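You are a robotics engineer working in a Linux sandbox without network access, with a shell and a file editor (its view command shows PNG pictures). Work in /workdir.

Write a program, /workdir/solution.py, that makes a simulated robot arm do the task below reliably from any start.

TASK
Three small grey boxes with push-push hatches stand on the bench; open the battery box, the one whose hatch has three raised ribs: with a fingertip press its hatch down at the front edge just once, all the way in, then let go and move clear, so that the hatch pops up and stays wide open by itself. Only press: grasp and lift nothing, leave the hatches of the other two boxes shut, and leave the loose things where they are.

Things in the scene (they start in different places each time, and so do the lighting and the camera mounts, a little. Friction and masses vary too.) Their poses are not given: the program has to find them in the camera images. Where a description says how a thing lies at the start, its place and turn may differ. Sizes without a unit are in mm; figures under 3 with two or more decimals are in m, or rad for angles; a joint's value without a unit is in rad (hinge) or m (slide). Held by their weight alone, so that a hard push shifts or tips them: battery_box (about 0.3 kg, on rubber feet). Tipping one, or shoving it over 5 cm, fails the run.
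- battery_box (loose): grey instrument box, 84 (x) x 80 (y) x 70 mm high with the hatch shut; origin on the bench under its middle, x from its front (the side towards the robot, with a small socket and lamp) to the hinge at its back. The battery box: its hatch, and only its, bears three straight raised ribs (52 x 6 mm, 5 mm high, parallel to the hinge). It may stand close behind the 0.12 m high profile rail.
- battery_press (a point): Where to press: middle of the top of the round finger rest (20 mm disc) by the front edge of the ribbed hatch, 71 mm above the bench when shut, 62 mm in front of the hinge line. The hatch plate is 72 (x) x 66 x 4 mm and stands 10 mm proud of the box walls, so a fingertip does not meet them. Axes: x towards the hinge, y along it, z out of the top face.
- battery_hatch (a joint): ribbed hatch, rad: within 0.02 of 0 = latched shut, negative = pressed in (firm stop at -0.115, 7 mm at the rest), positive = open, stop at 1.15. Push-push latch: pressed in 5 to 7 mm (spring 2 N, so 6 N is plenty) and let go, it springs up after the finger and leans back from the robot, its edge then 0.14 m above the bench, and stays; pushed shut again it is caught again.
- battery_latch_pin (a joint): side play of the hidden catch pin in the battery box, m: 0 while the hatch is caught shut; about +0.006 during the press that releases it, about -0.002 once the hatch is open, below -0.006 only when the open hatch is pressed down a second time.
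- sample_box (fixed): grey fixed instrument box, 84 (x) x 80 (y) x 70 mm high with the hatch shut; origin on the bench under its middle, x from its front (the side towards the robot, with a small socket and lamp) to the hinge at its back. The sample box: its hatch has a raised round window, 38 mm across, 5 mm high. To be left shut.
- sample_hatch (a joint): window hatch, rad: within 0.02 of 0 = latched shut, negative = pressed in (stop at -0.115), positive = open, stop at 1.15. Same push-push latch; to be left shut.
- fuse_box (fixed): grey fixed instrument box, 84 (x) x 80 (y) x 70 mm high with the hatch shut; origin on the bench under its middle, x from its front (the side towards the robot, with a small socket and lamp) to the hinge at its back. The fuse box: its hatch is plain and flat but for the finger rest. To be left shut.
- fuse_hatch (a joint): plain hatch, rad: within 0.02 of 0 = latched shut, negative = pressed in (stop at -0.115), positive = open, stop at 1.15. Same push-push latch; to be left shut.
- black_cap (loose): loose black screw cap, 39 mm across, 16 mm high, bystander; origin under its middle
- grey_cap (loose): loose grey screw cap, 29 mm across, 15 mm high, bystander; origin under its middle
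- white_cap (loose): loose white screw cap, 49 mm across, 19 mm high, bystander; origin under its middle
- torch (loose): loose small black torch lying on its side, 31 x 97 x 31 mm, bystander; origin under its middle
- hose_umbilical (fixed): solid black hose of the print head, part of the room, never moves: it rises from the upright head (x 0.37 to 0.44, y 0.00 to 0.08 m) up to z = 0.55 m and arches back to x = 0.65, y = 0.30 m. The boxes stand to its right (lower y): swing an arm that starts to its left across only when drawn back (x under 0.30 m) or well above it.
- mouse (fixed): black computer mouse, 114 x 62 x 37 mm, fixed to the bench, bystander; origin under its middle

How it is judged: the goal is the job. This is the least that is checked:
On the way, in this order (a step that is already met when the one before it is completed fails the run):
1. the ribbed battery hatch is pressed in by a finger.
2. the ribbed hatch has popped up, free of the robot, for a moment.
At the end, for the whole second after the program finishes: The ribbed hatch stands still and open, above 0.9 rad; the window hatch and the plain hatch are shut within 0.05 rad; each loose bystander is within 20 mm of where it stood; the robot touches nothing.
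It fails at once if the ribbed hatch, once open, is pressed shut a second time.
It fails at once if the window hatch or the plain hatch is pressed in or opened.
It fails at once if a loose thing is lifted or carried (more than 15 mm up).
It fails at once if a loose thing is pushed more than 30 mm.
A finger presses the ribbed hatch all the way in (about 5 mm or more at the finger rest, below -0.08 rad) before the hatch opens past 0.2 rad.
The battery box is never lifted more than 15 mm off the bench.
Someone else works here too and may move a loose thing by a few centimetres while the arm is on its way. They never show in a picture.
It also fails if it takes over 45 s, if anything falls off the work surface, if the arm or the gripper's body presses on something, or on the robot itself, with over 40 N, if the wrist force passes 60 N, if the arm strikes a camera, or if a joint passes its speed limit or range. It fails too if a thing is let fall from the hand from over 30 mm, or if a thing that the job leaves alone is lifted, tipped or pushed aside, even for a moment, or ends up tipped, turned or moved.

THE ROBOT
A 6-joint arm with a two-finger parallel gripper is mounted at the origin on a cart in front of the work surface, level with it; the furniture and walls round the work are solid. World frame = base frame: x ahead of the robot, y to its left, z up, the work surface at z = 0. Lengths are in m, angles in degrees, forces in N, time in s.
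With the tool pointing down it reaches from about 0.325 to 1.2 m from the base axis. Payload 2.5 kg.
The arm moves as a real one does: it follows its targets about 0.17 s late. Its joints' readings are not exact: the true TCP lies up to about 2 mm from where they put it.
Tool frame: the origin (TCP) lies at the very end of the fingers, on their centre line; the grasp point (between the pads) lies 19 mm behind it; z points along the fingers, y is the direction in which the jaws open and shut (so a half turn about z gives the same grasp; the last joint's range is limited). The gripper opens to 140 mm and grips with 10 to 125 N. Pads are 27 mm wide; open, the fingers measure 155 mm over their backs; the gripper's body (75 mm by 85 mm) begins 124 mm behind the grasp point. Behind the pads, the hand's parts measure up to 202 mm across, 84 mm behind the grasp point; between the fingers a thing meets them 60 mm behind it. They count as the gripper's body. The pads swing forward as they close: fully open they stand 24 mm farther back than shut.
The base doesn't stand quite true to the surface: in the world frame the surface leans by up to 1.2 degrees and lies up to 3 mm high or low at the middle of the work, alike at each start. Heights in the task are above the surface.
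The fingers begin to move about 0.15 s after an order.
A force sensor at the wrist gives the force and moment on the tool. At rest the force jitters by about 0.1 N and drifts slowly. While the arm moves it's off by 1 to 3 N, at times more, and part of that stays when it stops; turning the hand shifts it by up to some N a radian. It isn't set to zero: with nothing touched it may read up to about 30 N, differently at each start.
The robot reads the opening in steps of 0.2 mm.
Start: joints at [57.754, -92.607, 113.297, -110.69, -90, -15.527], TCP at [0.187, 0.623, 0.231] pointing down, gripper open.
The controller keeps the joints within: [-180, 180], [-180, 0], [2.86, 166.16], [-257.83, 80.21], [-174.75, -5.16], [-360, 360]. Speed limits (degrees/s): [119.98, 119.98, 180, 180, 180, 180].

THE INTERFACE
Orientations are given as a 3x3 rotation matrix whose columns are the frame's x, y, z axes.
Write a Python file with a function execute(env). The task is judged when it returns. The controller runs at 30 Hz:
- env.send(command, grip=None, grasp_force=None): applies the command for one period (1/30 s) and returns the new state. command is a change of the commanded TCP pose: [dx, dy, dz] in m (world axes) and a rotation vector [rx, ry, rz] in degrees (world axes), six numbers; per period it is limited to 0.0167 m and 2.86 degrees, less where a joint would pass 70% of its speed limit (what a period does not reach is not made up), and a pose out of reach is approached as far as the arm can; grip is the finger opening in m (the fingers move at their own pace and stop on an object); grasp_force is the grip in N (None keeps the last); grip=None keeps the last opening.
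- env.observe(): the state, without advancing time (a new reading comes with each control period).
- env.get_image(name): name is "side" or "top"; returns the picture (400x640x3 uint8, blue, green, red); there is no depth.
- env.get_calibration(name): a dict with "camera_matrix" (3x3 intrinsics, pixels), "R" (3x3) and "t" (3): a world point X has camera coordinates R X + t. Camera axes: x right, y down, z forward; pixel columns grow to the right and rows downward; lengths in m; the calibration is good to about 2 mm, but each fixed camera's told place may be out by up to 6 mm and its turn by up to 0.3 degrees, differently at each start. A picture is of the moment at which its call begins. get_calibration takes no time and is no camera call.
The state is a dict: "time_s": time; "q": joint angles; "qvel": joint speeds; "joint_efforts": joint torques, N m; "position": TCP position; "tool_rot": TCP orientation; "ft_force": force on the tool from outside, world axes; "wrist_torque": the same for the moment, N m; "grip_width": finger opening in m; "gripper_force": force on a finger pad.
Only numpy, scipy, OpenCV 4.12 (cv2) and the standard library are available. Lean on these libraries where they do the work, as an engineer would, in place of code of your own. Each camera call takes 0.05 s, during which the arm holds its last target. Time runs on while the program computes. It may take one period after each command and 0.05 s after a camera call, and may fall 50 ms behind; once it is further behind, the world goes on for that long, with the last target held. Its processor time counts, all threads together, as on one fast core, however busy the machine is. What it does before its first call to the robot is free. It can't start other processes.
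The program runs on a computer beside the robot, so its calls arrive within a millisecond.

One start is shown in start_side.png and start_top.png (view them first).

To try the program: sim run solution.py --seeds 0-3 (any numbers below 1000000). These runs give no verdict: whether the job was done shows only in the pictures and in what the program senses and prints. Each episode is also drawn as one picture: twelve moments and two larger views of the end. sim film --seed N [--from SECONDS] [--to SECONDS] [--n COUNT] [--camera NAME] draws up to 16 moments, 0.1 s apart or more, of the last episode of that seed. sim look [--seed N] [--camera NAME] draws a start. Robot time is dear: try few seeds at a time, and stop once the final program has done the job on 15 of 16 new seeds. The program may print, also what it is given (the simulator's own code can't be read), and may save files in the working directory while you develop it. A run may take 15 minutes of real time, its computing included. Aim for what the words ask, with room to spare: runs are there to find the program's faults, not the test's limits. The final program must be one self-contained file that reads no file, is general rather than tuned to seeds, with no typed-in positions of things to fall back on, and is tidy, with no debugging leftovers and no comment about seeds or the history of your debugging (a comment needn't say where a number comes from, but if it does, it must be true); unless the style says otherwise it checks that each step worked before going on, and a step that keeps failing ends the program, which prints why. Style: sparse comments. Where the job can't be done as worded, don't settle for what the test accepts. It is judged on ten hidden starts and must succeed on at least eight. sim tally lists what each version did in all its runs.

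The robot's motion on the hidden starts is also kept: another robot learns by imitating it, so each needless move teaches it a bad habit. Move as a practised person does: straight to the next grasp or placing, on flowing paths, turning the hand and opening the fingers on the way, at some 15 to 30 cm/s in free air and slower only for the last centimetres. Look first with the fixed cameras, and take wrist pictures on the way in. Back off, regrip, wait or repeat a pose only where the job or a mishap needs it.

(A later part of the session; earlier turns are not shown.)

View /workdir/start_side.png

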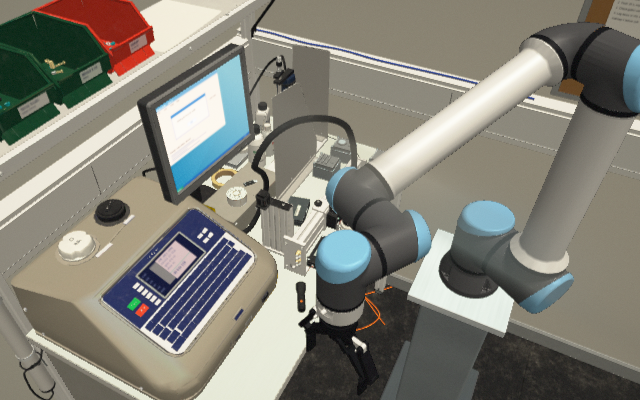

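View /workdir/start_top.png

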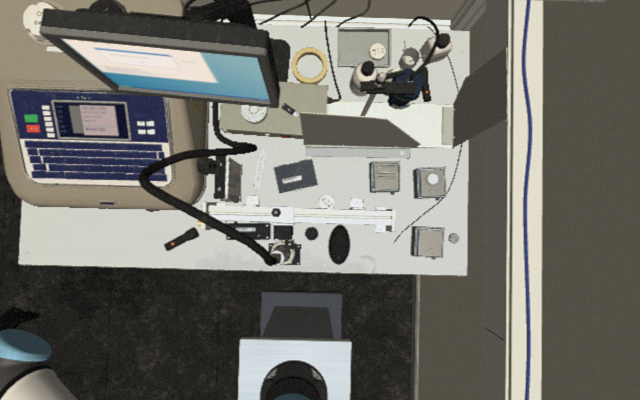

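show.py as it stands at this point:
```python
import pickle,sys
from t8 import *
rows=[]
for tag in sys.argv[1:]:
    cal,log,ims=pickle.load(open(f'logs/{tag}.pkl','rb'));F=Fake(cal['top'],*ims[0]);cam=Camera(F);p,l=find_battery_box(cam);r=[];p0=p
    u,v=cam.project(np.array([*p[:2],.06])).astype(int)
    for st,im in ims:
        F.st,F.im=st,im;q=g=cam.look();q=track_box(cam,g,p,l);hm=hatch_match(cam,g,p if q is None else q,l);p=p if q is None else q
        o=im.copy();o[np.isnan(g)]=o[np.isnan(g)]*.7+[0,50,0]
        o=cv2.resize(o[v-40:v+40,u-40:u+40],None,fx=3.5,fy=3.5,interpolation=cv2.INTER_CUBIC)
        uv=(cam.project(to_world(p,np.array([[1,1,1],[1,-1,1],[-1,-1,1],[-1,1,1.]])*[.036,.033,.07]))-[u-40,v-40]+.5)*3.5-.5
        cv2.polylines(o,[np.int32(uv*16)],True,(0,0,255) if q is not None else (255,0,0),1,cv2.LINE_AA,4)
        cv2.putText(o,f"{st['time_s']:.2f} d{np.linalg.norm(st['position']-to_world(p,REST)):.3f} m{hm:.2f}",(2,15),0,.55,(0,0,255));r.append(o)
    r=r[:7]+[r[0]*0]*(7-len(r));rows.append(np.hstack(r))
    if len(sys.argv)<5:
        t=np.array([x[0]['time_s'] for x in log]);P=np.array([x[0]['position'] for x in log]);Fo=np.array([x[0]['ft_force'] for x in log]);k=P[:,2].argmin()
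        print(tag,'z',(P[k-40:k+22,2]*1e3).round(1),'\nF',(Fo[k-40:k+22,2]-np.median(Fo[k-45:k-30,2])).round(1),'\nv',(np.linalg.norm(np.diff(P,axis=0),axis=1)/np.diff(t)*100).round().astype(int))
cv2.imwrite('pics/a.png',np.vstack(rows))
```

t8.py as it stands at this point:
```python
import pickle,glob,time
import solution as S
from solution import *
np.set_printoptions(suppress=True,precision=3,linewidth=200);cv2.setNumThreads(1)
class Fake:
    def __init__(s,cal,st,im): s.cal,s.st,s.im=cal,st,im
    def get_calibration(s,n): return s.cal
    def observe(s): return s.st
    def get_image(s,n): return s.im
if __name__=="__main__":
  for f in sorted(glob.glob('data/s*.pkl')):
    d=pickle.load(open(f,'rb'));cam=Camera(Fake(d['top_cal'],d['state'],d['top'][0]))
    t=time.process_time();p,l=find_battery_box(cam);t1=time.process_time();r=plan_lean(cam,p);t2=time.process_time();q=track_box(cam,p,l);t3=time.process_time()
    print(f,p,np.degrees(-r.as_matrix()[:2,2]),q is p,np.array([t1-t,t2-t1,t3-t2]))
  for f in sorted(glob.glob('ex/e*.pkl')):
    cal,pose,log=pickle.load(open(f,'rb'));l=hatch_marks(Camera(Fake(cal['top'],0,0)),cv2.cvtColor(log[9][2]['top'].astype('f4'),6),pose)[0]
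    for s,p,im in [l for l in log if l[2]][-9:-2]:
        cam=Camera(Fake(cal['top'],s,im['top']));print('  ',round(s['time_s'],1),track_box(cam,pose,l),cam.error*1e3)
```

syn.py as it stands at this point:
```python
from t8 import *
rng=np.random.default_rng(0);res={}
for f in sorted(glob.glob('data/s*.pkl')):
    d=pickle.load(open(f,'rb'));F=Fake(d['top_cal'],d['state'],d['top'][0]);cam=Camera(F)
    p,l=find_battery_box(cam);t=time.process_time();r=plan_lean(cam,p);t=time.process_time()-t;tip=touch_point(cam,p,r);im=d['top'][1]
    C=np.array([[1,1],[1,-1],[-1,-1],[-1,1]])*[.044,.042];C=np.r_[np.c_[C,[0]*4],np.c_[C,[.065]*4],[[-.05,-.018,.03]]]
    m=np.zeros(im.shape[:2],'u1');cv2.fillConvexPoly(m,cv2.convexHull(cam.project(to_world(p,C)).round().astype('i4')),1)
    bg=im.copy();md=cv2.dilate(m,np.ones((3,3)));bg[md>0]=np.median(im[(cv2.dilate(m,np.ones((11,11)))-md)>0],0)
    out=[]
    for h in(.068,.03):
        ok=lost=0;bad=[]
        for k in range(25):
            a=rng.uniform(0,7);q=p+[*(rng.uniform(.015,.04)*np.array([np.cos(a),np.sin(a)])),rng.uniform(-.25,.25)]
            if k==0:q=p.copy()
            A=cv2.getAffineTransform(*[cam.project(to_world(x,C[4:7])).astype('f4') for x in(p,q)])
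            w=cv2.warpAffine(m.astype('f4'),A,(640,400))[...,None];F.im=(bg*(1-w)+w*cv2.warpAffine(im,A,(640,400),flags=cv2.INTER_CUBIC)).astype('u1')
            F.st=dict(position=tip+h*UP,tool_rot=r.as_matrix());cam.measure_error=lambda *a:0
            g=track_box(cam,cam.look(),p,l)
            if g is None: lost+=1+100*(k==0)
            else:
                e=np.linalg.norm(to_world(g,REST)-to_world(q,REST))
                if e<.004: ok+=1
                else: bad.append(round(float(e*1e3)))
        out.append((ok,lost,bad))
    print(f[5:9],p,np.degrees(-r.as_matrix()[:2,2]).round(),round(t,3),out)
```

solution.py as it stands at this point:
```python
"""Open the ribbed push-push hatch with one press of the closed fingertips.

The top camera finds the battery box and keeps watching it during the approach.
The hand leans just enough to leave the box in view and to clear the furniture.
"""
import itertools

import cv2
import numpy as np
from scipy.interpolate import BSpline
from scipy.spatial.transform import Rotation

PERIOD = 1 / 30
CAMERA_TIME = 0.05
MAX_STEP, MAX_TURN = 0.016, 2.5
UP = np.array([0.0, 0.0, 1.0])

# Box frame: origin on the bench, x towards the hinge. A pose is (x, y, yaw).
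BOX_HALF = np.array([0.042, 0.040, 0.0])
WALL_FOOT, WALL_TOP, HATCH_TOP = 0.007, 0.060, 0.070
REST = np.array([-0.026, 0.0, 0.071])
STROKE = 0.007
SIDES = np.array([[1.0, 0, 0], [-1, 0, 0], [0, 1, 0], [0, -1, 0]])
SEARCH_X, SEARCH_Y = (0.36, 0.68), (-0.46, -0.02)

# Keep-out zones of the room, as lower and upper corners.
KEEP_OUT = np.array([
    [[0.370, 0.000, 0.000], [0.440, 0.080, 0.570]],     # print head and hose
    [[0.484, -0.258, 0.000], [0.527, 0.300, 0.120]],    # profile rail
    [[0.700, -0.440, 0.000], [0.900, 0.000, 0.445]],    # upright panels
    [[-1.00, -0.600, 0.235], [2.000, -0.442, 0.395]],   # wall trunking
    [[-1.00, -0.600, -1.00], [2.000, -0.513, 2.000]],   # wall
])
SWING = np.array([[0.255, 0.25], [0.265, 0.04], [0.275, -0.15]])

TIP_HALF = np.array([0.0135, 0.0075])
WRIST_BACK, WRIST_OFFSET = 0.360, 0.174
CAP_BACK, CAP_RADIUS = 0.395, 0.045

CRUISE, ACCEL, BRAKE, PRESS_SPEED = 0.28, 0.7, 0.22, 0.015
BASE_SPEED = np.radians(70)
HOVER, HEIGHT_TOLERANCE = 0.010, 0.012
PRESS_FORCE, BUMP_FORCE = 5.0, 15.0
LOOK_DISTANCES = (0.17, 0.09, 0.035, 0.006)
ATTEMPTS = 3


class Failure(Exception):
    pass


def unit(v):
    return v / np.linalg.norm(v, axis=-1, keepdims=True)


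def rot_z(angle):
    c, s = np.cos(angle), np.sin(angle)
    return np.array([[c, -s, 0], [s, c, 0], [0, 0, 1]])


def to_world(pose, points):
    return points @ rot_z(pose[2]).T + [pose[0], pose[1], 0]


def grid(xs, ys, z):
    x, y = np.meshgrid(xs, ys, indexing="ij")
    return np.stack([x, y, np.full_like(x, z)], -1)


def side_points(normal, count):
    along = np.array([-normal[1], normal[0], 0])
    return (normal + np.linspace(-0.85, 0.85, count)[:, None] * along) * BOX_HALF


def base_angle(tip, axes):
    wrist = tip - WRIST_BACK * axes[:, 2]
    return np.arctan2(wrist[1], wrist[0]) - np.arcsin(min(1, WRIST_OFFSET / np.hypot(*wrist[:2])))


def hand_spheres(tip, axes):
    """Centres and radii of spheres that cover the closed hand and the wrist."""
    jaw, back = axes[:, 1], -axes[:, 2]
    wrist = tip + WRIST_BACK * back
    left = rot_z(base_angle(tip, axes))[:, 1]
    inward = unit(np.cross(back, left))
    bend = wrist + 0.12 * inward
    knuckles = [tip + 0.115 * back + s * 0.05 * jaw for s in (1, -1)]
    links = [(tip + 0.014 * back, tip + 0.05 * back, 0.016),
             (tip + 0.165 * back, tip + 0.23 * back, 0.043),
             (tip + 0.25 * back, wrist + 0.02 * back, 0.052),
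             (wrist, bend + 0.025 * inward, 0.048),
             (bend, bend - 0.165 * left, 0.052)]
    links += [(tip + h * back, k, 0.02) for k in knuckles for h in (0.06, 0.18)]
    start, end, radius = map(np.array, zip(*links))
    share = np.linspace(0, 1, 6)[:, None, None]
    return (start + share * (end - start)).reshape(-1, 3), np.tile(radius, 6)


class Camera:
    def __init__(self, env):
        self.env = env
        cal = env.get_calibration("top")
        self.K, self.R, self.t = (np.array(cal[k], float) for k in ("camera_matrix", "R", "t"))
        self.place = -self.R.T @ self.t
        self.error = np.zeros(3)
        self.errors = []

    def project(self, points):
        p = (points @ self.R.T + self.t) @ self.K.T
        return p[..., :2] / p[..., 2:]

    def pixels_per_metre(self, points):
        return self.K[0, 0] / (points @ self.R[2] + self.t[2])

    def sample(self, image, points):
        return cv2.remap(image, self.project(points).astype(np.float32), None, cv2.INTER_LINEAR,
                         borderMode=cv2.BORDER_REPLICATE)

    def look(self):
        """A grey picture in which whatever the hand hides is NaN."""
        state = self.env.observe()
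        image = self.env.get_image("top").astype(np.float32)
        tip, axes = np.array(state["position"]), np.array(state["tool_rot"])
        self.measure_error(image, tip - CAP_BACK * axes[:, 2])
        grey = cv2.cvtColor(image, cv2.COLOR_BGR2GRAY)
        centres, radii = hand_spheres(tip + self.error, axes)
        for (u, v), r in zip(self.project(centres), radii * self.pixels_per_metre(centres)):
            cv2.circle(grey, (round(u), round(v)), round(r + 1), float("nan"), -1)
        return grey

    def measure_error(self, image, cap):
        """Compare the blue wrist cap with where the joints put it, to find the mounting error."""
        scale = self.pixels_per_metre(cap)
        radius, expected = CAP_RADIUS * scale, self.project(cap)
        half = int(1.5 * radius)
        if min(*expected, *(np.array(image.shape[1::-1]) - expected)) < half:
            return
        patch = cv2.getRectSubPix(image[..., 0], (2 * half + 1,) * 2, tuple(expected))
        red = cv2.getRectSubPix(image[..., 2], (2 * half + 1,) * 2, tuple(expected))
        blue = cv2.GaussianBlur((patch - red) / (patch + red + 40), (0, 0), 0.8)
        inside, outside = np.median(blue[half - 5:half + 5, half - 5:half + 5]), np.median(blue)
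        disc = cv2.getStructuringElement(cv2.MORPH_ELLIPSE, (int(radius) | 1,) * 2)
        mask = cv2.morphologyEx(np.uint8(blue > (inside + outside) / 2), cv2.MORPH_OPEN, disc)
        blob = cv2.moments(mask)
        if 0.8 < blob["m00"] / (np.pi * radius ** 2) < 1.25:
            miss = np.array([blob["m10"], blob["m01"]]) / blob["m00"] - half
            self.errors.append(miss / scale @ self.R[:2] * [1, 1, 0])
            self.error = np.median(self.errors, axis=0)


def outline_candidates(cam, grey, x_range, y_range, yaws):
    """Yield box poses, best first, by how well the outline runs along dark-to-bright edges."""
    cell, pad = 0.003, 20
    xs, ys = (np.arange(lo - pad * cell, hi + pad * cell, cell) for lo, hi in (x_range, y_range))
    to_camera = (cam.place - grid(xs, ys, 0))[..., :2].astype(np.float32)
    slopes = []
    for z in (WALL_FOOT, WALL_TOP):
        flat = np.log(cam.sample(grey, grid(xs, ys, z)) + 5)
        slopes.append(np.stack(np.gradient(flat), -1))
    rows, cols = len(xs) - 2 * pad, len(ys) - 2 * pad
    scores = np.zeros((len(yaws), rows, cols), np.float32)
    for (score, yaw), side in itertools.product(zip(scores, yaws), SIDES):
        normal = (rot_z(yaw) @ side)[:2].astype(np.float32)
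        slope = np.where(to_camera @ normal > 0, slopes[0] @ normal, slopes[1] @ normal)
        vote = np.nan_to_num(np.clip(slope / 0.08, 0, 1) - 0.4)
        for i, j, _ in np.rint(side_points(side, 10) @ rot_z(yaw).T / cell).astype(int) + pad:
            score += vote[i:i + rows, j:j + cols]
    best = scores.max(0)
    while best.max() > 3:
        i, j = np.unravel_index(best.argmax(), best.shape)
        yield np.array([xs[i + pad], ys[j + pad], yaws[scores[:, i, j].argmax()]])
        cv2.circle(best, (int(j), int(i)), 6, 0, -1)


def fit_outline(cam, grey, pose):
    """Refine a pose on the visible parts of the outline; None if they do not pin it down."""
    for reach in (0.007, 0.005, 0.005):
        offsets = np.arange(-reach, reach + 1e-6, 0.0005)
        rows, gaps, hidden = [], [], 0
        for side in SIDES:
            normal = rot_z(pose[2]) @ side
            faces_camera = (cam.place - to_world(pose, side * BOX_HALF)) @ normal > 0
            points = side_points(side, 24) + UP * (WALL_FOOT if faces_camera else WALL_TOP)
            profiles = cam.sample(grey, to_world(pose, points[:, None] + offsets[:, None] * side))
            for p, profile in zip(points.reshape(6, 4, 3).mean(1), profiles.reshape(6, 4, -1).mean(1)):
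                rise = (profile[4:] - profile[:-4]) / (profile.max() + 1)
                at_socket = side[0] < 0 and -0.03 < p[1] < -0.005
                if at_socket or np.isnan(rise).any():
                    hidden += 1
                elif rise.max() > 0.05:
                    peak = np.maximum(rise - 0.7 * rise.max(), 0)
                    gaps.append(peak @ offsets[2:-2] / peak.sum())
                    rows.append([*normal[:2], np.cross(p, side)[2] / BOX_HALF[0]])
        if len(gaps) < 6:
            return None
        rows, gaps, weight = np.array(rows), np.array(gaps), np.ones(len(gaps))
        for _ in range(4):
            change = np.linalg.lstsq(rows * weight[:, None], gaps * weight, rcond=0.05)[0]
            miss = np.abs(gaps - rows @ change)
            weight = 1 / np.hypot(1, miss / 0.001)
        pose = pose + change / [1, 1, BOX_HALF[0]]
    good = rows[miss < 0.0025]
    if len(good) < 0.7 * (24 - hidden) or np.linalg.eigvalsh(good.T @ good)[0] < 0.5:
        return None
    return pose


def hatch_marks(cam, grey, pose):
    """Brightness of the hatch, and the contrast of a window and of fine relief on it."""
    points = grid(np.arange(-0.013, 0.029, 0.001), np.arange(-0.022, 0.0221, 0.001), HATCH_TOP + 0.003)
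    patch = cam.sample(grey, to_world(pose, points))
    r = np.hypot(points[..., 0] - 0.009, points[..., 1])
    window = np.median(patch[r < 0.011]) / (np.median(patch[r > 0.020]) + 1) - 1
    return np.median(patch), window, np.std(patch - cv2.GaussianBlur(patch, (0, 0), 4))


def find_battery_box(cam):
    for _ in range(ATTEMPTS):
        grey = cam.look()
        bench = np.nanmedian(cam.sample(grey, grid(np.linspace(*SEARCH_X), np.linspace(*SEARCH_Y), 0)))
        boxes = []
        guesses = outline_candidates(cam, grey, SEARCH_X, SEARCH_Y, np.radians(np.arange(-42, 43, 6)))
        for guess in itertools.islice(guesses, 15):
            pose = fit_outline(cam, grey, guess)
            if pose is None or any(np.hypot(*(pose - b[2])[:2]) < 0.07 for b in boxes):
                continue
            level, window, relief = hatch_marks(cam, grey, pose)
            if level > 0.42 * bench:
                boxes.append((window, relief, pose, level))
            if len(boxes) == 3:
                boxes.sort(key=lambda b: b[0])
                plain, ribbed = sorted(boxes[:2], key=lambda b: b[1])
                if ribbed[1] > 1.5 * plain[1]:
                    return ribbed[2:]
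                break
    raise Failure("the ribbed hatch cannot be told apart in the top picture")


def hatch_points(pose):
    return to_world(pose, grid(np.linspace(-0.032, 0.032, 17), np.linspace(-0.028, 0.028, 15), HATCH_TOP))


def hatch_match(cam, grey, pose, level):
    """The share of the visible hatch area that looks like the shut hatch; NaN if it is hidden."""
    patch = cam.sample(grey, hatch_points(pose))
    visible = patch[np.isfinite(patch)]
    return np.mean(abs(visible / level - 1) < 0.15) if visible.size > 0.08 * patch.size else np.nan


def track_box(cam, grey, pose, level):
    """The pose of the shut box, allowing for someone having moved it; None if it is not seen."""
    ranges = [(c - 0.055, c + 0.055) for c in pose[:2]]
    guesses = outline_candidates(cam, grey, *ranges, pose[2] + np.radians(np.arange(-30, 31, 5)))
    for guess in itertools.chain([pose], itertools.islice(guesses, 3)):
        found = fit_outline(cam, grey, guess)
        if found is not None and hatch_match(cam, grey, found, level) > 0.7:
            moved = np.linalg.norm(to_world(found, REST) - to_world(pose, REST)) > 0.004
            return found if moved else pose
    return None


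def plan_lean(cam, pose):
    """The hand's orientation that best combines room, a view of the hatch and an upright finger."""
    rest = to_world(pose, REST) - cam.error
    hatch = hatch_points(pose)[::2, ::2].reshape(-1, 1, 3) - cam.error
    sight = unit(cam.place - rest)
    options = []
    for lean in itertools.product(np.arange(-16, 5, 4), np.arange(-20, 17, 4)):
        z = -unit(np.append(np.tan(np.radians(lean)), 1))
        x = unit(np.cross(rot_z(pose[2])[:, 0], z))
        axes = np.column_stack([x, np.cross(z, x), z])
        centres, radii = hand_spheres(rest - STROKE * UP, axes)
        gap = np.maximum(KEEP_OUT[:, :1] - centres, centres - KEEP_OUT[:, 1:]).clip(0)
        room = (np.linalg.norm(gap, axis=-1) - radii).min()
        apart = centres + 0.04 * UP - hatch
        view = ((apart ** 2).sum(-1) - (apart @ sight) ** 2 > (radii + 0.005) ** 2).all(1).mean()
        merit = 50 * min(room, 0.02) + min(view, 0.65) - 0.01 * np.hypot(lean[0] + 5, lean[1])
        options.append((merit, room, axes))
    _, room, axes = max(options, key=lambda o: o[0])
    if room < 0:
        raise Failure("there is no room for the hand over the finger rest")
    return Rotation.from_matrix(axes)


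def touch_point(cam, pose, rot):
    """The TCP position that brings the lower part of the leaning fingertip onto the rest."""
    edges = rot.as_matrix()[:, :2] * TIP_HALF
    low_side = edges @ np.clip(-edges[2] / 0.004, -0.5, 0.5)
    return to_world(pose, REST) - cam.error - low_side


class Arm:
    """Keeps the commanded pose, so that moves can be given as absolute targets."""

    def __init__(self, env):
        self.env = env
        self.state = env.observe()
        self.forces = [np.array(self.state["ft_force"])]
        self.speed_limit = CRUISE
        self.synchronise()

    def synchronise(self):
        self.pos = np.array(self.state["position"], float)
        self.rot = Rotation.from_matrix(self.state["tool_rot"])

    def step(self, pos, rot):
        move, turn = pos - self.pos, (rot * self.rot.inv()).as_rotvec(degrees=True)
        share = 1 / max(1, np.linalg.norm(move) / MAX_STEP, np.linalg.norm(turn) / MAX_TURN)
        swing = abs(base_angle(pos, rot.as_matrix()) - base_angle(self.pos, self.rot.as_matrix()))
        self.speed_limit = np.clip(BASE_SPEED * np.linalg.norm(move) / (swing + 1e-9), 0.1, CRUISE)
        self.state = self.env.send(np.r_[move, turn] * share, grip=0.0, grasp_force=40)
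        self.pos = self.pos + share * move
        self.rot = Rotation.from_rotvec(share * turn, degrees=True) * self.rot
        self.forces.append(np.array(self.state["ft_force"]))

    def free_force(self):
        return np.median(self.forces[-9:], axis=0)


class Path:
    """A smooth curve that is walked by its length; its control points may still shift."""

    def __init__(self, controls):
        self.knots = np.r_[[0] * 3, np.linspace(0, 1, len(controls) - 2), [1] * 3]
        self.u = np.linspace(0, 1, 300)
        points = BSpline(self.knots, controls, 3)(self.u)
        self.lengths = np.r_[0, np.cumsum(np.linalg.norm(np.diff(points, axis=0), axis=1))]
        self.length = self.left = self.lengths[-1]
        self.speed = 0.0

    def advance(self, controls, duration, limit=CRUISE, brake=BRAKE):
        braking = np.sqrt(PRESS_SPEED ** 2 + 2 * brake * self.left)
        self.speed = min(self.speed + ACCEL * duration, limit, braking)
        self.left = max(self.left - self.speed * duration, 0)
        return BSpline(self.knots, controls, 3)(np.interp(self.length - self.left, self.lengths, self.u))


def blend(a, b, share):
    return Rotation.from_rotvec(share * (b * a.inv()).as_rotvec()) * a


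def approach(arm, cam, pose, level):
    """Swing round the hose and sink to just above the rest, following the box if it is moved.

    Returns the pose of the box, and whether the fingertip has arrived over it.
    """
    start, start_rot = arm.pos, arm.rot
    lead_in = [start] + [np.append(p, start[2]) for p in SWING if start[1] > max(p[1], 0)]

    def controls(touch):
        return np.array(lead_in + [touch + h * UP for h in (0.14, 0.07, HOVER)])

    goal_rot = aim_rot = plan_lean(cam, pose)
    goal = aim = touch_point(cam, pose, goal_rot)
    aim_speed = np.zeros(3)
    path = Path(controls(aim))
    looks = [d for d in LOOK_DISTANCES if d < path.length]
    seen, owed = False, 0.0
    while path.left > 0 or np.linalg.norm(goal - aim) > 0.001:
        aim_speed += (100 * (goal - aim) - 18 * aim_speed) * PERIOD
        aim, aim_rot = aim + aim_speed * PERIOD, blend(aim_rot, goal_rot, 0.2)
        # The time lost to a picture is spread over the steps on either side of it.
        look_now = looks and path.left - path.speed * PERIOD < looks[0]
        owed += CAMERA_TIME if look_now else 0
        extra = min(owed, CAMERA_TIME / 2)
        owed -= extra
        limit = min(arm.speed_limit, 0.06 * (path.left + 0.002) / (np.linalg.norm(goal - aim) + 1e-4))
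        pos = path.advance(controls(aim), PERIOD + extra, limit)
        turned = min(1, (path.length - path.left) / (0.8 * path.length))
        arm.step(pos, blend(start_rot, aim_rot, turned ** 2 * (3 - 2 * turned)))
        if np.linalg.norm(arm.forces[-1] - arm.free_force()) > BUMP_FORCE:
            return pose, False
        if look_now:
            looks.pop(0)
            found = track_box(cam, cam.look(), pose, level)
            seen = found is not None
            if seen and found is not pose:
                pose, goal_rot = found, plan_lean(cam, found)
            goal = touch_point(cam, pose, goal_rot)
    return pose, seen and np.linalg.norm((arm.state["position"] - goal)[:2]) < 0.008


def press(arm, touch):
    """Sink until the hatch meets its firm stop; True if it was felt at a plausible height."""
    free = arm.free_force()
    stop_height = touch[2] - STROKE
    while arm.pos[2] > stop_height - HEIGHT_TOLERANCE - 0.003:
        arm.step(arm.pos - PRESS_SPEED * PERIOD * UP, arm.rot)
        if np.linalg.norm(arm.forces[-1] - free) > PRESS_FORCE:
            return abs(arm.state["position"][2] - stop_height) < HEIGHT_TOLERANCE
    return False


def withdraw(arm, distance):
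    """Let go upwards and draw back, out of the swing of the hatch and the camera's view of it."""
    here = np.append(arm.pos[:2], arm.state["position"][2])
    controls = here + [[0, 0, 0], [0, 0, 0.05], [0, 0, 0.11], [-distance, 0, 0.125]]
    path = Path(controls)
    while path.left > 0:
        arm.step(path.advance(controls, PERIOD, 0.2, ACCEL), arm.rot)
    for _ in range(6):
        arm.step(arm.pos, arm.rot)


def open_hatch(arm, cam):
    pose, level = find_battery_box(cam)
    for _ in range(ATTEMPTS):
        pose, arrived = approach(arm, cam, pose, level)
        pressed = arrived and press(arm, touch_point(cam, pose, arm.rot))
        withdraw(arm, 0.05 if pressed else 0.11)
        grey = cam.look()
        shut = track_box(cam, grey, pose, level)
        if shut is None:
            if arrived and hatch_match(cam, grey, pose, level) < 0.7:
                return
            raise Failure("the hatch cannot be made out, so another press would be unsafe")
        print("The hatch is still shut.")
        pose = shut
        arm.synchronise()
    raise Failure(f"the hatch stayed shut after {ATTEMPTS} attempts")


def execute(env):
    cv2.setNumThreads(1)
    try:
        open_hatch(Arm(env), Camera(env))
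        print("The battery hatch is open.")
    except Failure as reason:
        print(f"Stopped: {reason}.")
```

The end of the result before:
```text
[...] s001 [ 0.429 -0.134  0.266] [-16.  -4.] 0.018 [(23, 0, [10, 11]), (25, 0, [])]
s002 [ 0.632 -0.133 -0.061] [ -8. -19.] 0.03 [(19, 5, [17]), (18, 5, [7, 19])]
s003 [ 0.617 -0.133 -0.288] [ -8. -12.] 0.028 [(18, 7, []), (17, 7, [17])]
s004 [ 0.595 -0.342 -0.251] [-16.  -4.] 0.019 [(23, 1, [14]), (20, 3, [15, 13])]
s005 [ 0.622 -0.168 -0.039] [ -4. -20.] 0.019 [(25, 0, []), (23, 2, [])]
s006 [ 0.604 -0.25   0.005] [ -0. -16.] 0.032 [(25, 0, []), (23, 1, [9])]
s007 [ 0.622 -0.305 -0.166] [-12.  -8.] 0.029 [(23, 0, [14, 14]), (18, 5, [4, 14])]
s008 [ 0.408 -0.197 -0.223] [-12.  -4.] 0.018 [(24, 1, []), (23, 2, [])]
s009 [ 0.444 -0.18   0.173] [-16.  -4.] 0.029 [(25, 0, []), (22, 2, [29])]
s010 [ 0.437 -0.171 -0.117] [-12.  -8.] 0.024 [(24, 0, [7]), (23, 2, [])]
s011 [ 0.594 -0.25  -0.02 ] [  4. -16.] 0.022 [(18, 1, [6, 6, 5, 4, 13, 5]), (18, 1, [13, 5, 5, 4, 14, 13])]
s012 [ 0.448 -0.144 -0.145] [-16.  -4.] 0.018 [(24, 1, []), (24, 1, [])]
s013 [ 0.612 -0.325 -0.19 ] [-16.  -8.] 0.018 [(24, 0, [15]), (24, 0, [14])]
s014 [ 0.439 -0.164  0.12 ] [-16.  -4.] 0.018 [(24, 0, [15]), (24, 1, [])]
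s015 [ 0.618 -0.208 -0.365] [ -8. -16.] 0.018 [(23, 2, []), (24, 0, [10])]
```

```bash
cd /workdir; python3 - <<'E'
s=open('syn.py').read()
s=s.replace("            if g is None: lost","""            if h<.05 and (g is None or np.linalg.norm(to_world(g,REST)-to_world(q,REST))>.005):
                u,v=cam.project(np.array([*p[:2],.06])).astype(int);o=F.im.copy();gg=cam.look();o[np.isnan(gg)]=[0,60,0]
                o=cv2.resize(o[v-38:v+38,u-38:u+38],None,fx=3,fy=3,interpolation=cv2.INTER_CUBIC)
                for x,c in((q,(255,0,0)),(g,(0,0,255))):
                    if x is not None: cv2.polylines(o,[np.int32(16*((cam.project(to_world(x,np.array([[1,1,1],[1,-1,1],[-1,-1,1],[-1,1,1.]])*[.042,.04,.06]))-[u-38,v-38]+.5)*3-.5))],True,c,1,cv2.LINE_AA,4)
                V.append(o)
            if g is None: lost""").replace("res={}","V=[]")
s+="V=(V+[V[0]*0]*48)[:48];cv2.imwrite('pics/a.png',np.vstack([np.hstack(V[i:i+8]) for i in range(0,48,8)]))\n"
open('syn.py','w').write(s)
E
OMP_NUM_THREADS=1 python3 syn.py >/dev/null
```

View /workdir/pics/a.png

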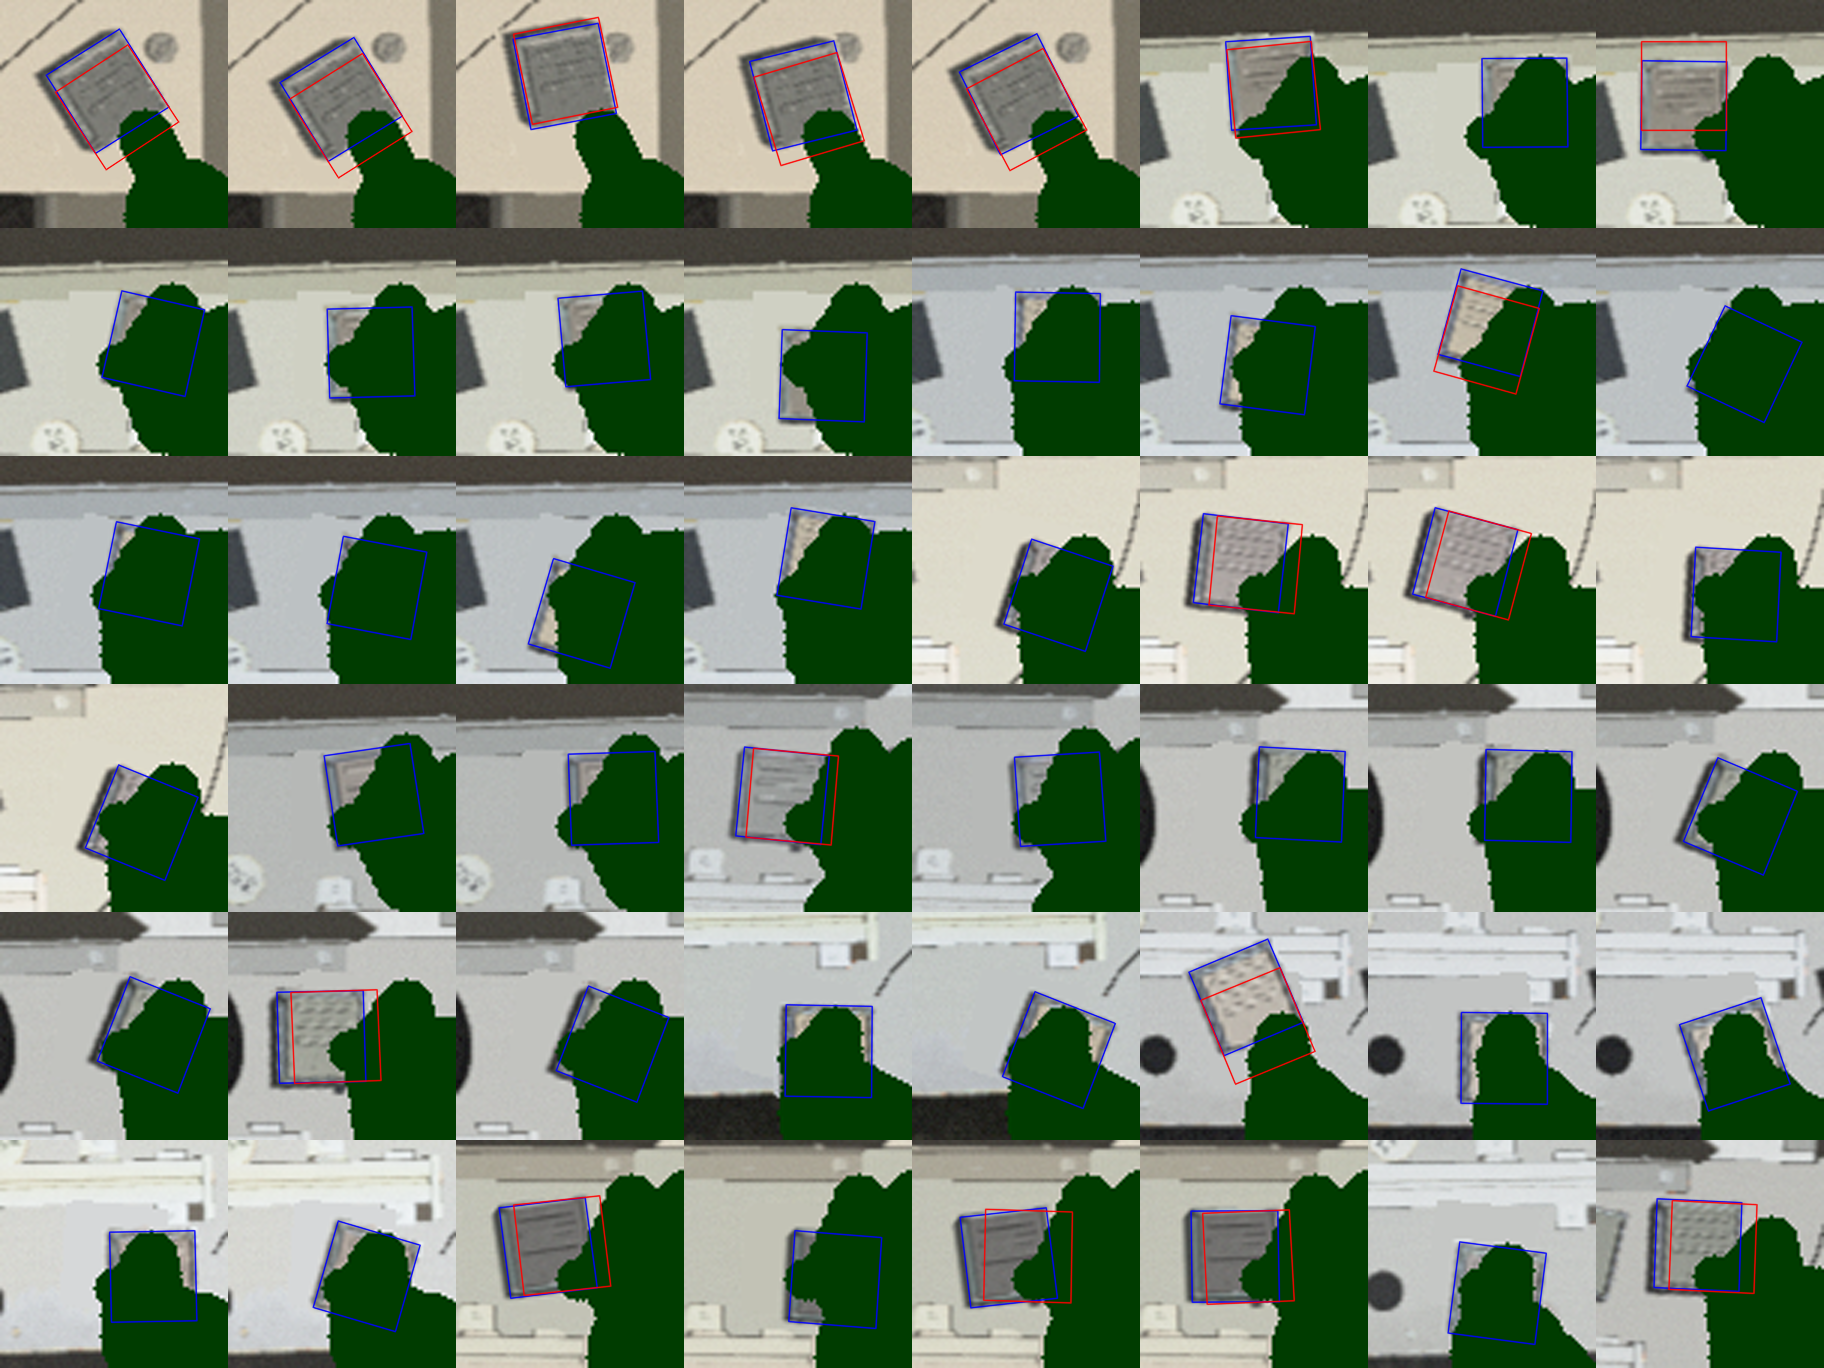

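```bash
cd /workdir; python3 - <<'E'
s=open('solution.py').read()
def rep(a,b):
    global s
    assert s.count(a)==1,a
    s=s.replace(a,b)
def block(a,b,new):
    global s
    i=s.index(a);j=s.index(b) if b else len(s)
    s=s[:i]+new+s[j:]
block("def hatch_points","def plan_lean",'''def mismatch(cam, grey, pose, template):
    """How unlike the shut box the picture is at this pose, from 0 to 1; NaN if it is hidden."""
    difference = np.abs(box_patch(cam, grey, pose) - template)
    visible = difference[np.isfinite(difference)]
    return np.minimum(visible / 0.25, 1).mean() if visible.size > 0.12 * template.size else np.nan


def track_box(cam, grey, pose, template):
    """The pose of the shut box, allowing for someone having moved it; None if it is not seen."""
    if mismatch(cam, grey, pose, template) < UNCHANGED:
        return pose
    ranges = [(c - 0.055, c + 0.055) for c in pose[:2]]
    guesses = outline_candidates(cam, grey, *ranges, pose[2] + np.radians(np.arange(-30, 31, 5)))
    fits = [fit_outline(cam, grey, guess) for guess in itertools.islice(guesses, 4)]
    best, least = None, ALIKE
    for found in [pose] + [f for f in fits if f is not None]:
        score = mismatch(cam, grey, found, template)
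        if score < least:
            best, least = found, score
    return best


''')
rep("def find_battery_box(cam):\n",'''def box_patch(cam, grey, pose):
    """Log brightness of the box's top and a narrow border, in the box's own frame."""
    span = np.arange(-0.047, 0.0471, 0.001)
    patch = cam.sample(grey, to_world(pose, grid(span, span, HATCH_TOP)))
    return np.log(cv2.GaussianBlur(patch, (7, 7), 2) + 5)


def find_battery_box(cam):
    """The pose of the box with the ribbed hatch, and a template of its look."""
''')
rep("boxes.append((window, relief, pose, level))","boxes.append((window, relief, pose))")
rep("return ribbed[2:]","return ribbed[2], box_patch(cam, grey, ribbed[2])")
rep("hatch = hatch_points(pose)[::2, ::2].reshape(-1, 1, 3) - cam.error","span = np.linspace(-0.03, 0.03, 8)\n    hatch = to_world(pose, grid(span, span, HATCH_TOP)).reshape(-1, 1, 3) - cam.error")
rep("hatch_match(cam, grey, pose, level) < 0.7","mismatch(cam, grey, pose, level) > ALIKE")
i=s.index("def approach");s=s[:i]+s[i:].replace("level","template")
rep("ATTEMPTS = 3","UNCHANGED, ALIKE = 0.08, 0.30\nATTEMPTS = 3")
open('solution.py','w').write(s)
E
sed -i 's/hatch_match/mismatch/' show.py
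OMP_NUM_THREADS=1 python3 syn.py; python3 show.py 96497 94740 38802 38802 ; cat > t9.py <<'E'
from t8 import *
for f in sorted(glob.glob('ex/e*.pkl')):
    cal,pose,log=pickle.load(open(f,'rb'));F=Fake(cal['top'],log[9][0],log[9][2]['top']);cam=Camera(F);pose,l=find_battery_box(cam);print(pose)
    for s,p,im in [l for l in log if l[2]][-9:-2]:
        F.st,F.im=s,im['top'];g=cam.look();t=time.process_time();q=track_box(cam,g,pose,l);t=time.process_time()-t
        print('  ',round(s['time_s'],1),q,mismatch(cam,g,pose,l),None if q is None else mismatch(cam,g,q,l),round(t,3))
E
OMP_NUM_THREADS=1 python3 t9.py
```

View /workdir/pics/a.png

```text
s000 [ 0.422 -0.392  0.43 ] [-16.   8.] 0.029 [(19, 6, []), (18, 7, [])]
s001 [ 0.429 -0.134  0.266] [-16.  -0.] 0.033 [(24, 1, []), (25, 0, [])]
s002 [ 0.632 -0.133 -0.061] [-11. -15.] 0.017 [(19, 6, []), (19, 5, [4])]
s003 [ 0.617 -0.133 -0.288] [-8. -8.] 0.018 [(17, 8, []), (18, 7, [])]
s004 [ 0.595 -0.342 -0.251] [-16.  -4.] 0.019 [(25, 0, []), (22, 3, [])]
s005 [ 0.622 -0.168 -0.039] [ -4. -20.] 0.017 [(25, 0, []), (23, 2, [])]
s006 [ 0.604 -0.25   0.005] [  0. -12.] 0.033 [(24, 1, []), (24, 1, [])]
s007 [ 0.622 -0.305 -0.166] [-16.  -8.] 0.032 [(25, 0, []), (19, 5, [4])]
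s008 [ 0.408 -0.197 -0.223] [-12.  -4.] 0.019 [(24, 1, []), (24, 1, [])]
s009 [ 0.444 -0.18   0.173] [ -8. -12.] 0.016 [(25, 0, []), (25, 0, [])]
s010 [ 0.437 -0.171 -0.117] [-16.  -4.] 0.028 [(25, 0, []), (25, 0, [])]
s011 [ 0.594 -0.25  -0.02 ] [  4. -16.] 0.018 [(19, 5, [5]), (18, 7, [])]
s012 [ 0.448 -0.144 -0.145] [-16.  -8.] 0.017 [(25, 0, []), (25, 0, [])]
s013 [ 0.612 -0.325 -0.19 ] [-16.  -8.] 0.02 [(25, 0, []), (25, 0, [])]
s014 [ 0.439 -0.164  0.12 ] [-16.  -4.] 0.02 [(25, 0, []), (25, 0, [])]
s015 [ 0.618 -0.208 -0.365] [ -8. -12.] 0.032 [(22, 3, []), (24, 1, [])]
[ 0.429 -0.134  0.265]
   5.3 [ 0.429 -0.134  0.265] 0.029549044 0.029549044 0.001
   5.7 [ 0.429 -0.134  0.267] 0.107389495 0.107162915 0.021
   6.2 [ 0.429 -0.134  0.266] 0.095251895 0.0938778 0.028
   6.6 [ 0.429 -0.134  0.265] 0.06116893 0.06116893 0.001
   7.0 [ 0.429 -0.134  0.265] 0.057677157 0.057677157 0.001
   7.5 [ 0.429 -0.134  0.265] 0.05059952 0.05059952 0.001
   8.1 [ 0.429 -0.134  0.265] 0.050524693 0.050524693 0.001
[ 0.595 -0.342 -0.25 ]
   6.6 [ 0.595 -0.342 -0.25 ] 0.06576468 0.06576468 0.001
   7.0 [ 0.583 -0.32  -0.24 ] 0.560844 0.1596961 0.029
   7.5 [ 0.582 -0.321 -0.245] 0.6402277 0.23708707 0.035
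   7.9 [ 0.582 -0.321 -0.25 ] 0.7869717 0.22824843 0.02
   8.3 [ 0.582 -0.321 -0.25 ] 0.79125524 0.2131808 0.018
   8.8 [ 0.583 -0.321 -0.251] 0.8038685 0.21269369 0.012
   9.4 [ 0.583 -0.321 -0.25 ] 0.7954906 0.21746023 0.01
[ 0.632 -0.133 -0.059]
   6.2 [ 0.632 -0.133 -0.059] 0.06239527 0.06239527 0.001
   6.6 [ 0.632 -0.133 -0.059] 0.022096831 0.022096831 0.001
   7.0 [ 0.632 -0.133 -0.059] 0.07494815 0.07494815 0.001
   7.5 None nan None 0.007
   7.9 None nan None 0.007
   8.3 None nan None 0.007
   9.0 None nan None 0.007
```

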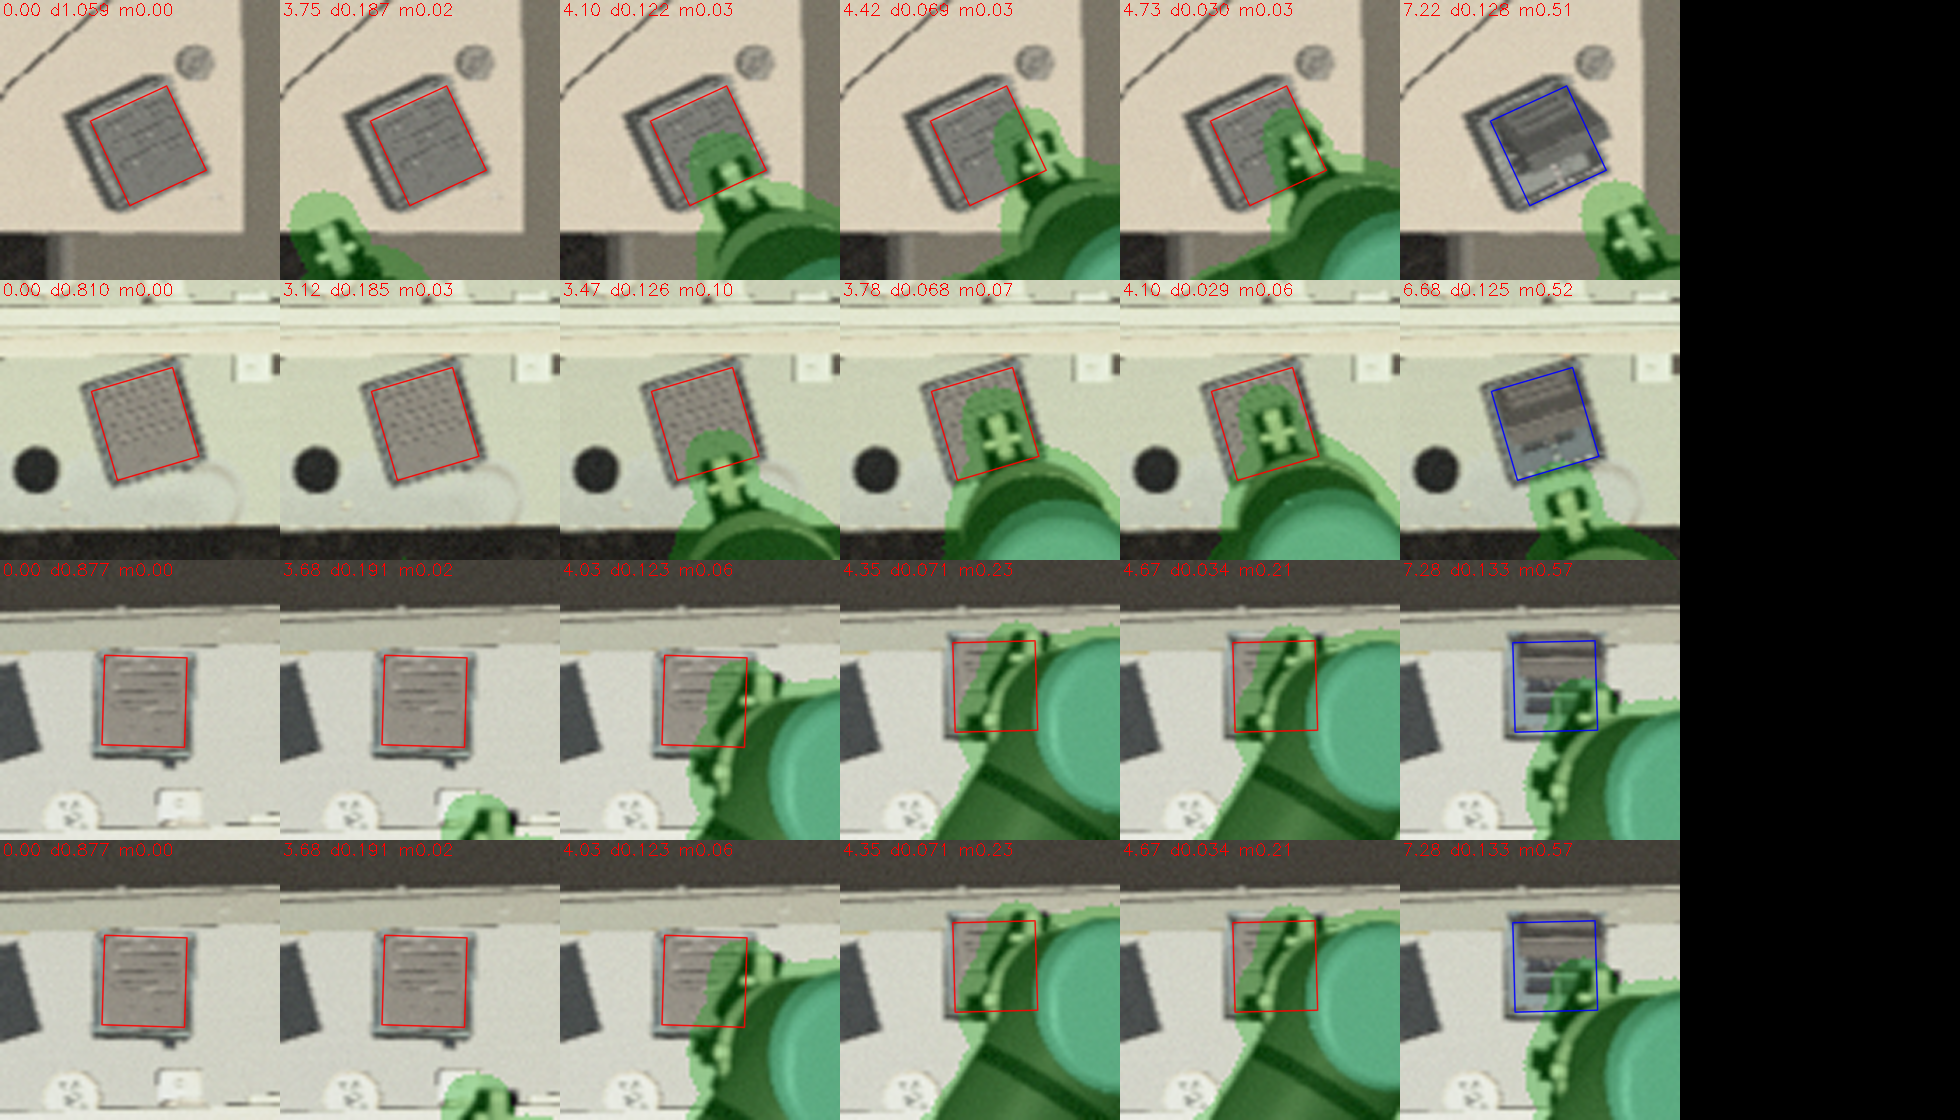

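```bash
cd /workdir; python3 - <<'E'
s=open('syn.py').read()
s=s.replace("                V.append(o)","""                V.append(o);cv2.putText(o,f"{mismatch(cam,gg,q,l):.2f} {fit_outline(cam,gg,q) is not None}",(2,15),0,.55,(0,0,255))""")
open('syn.py','w').write(s)
E
OMP_NUM_THREADS=1 python3 syn.py >/dev/null
```

View /workdir/pics/a.png

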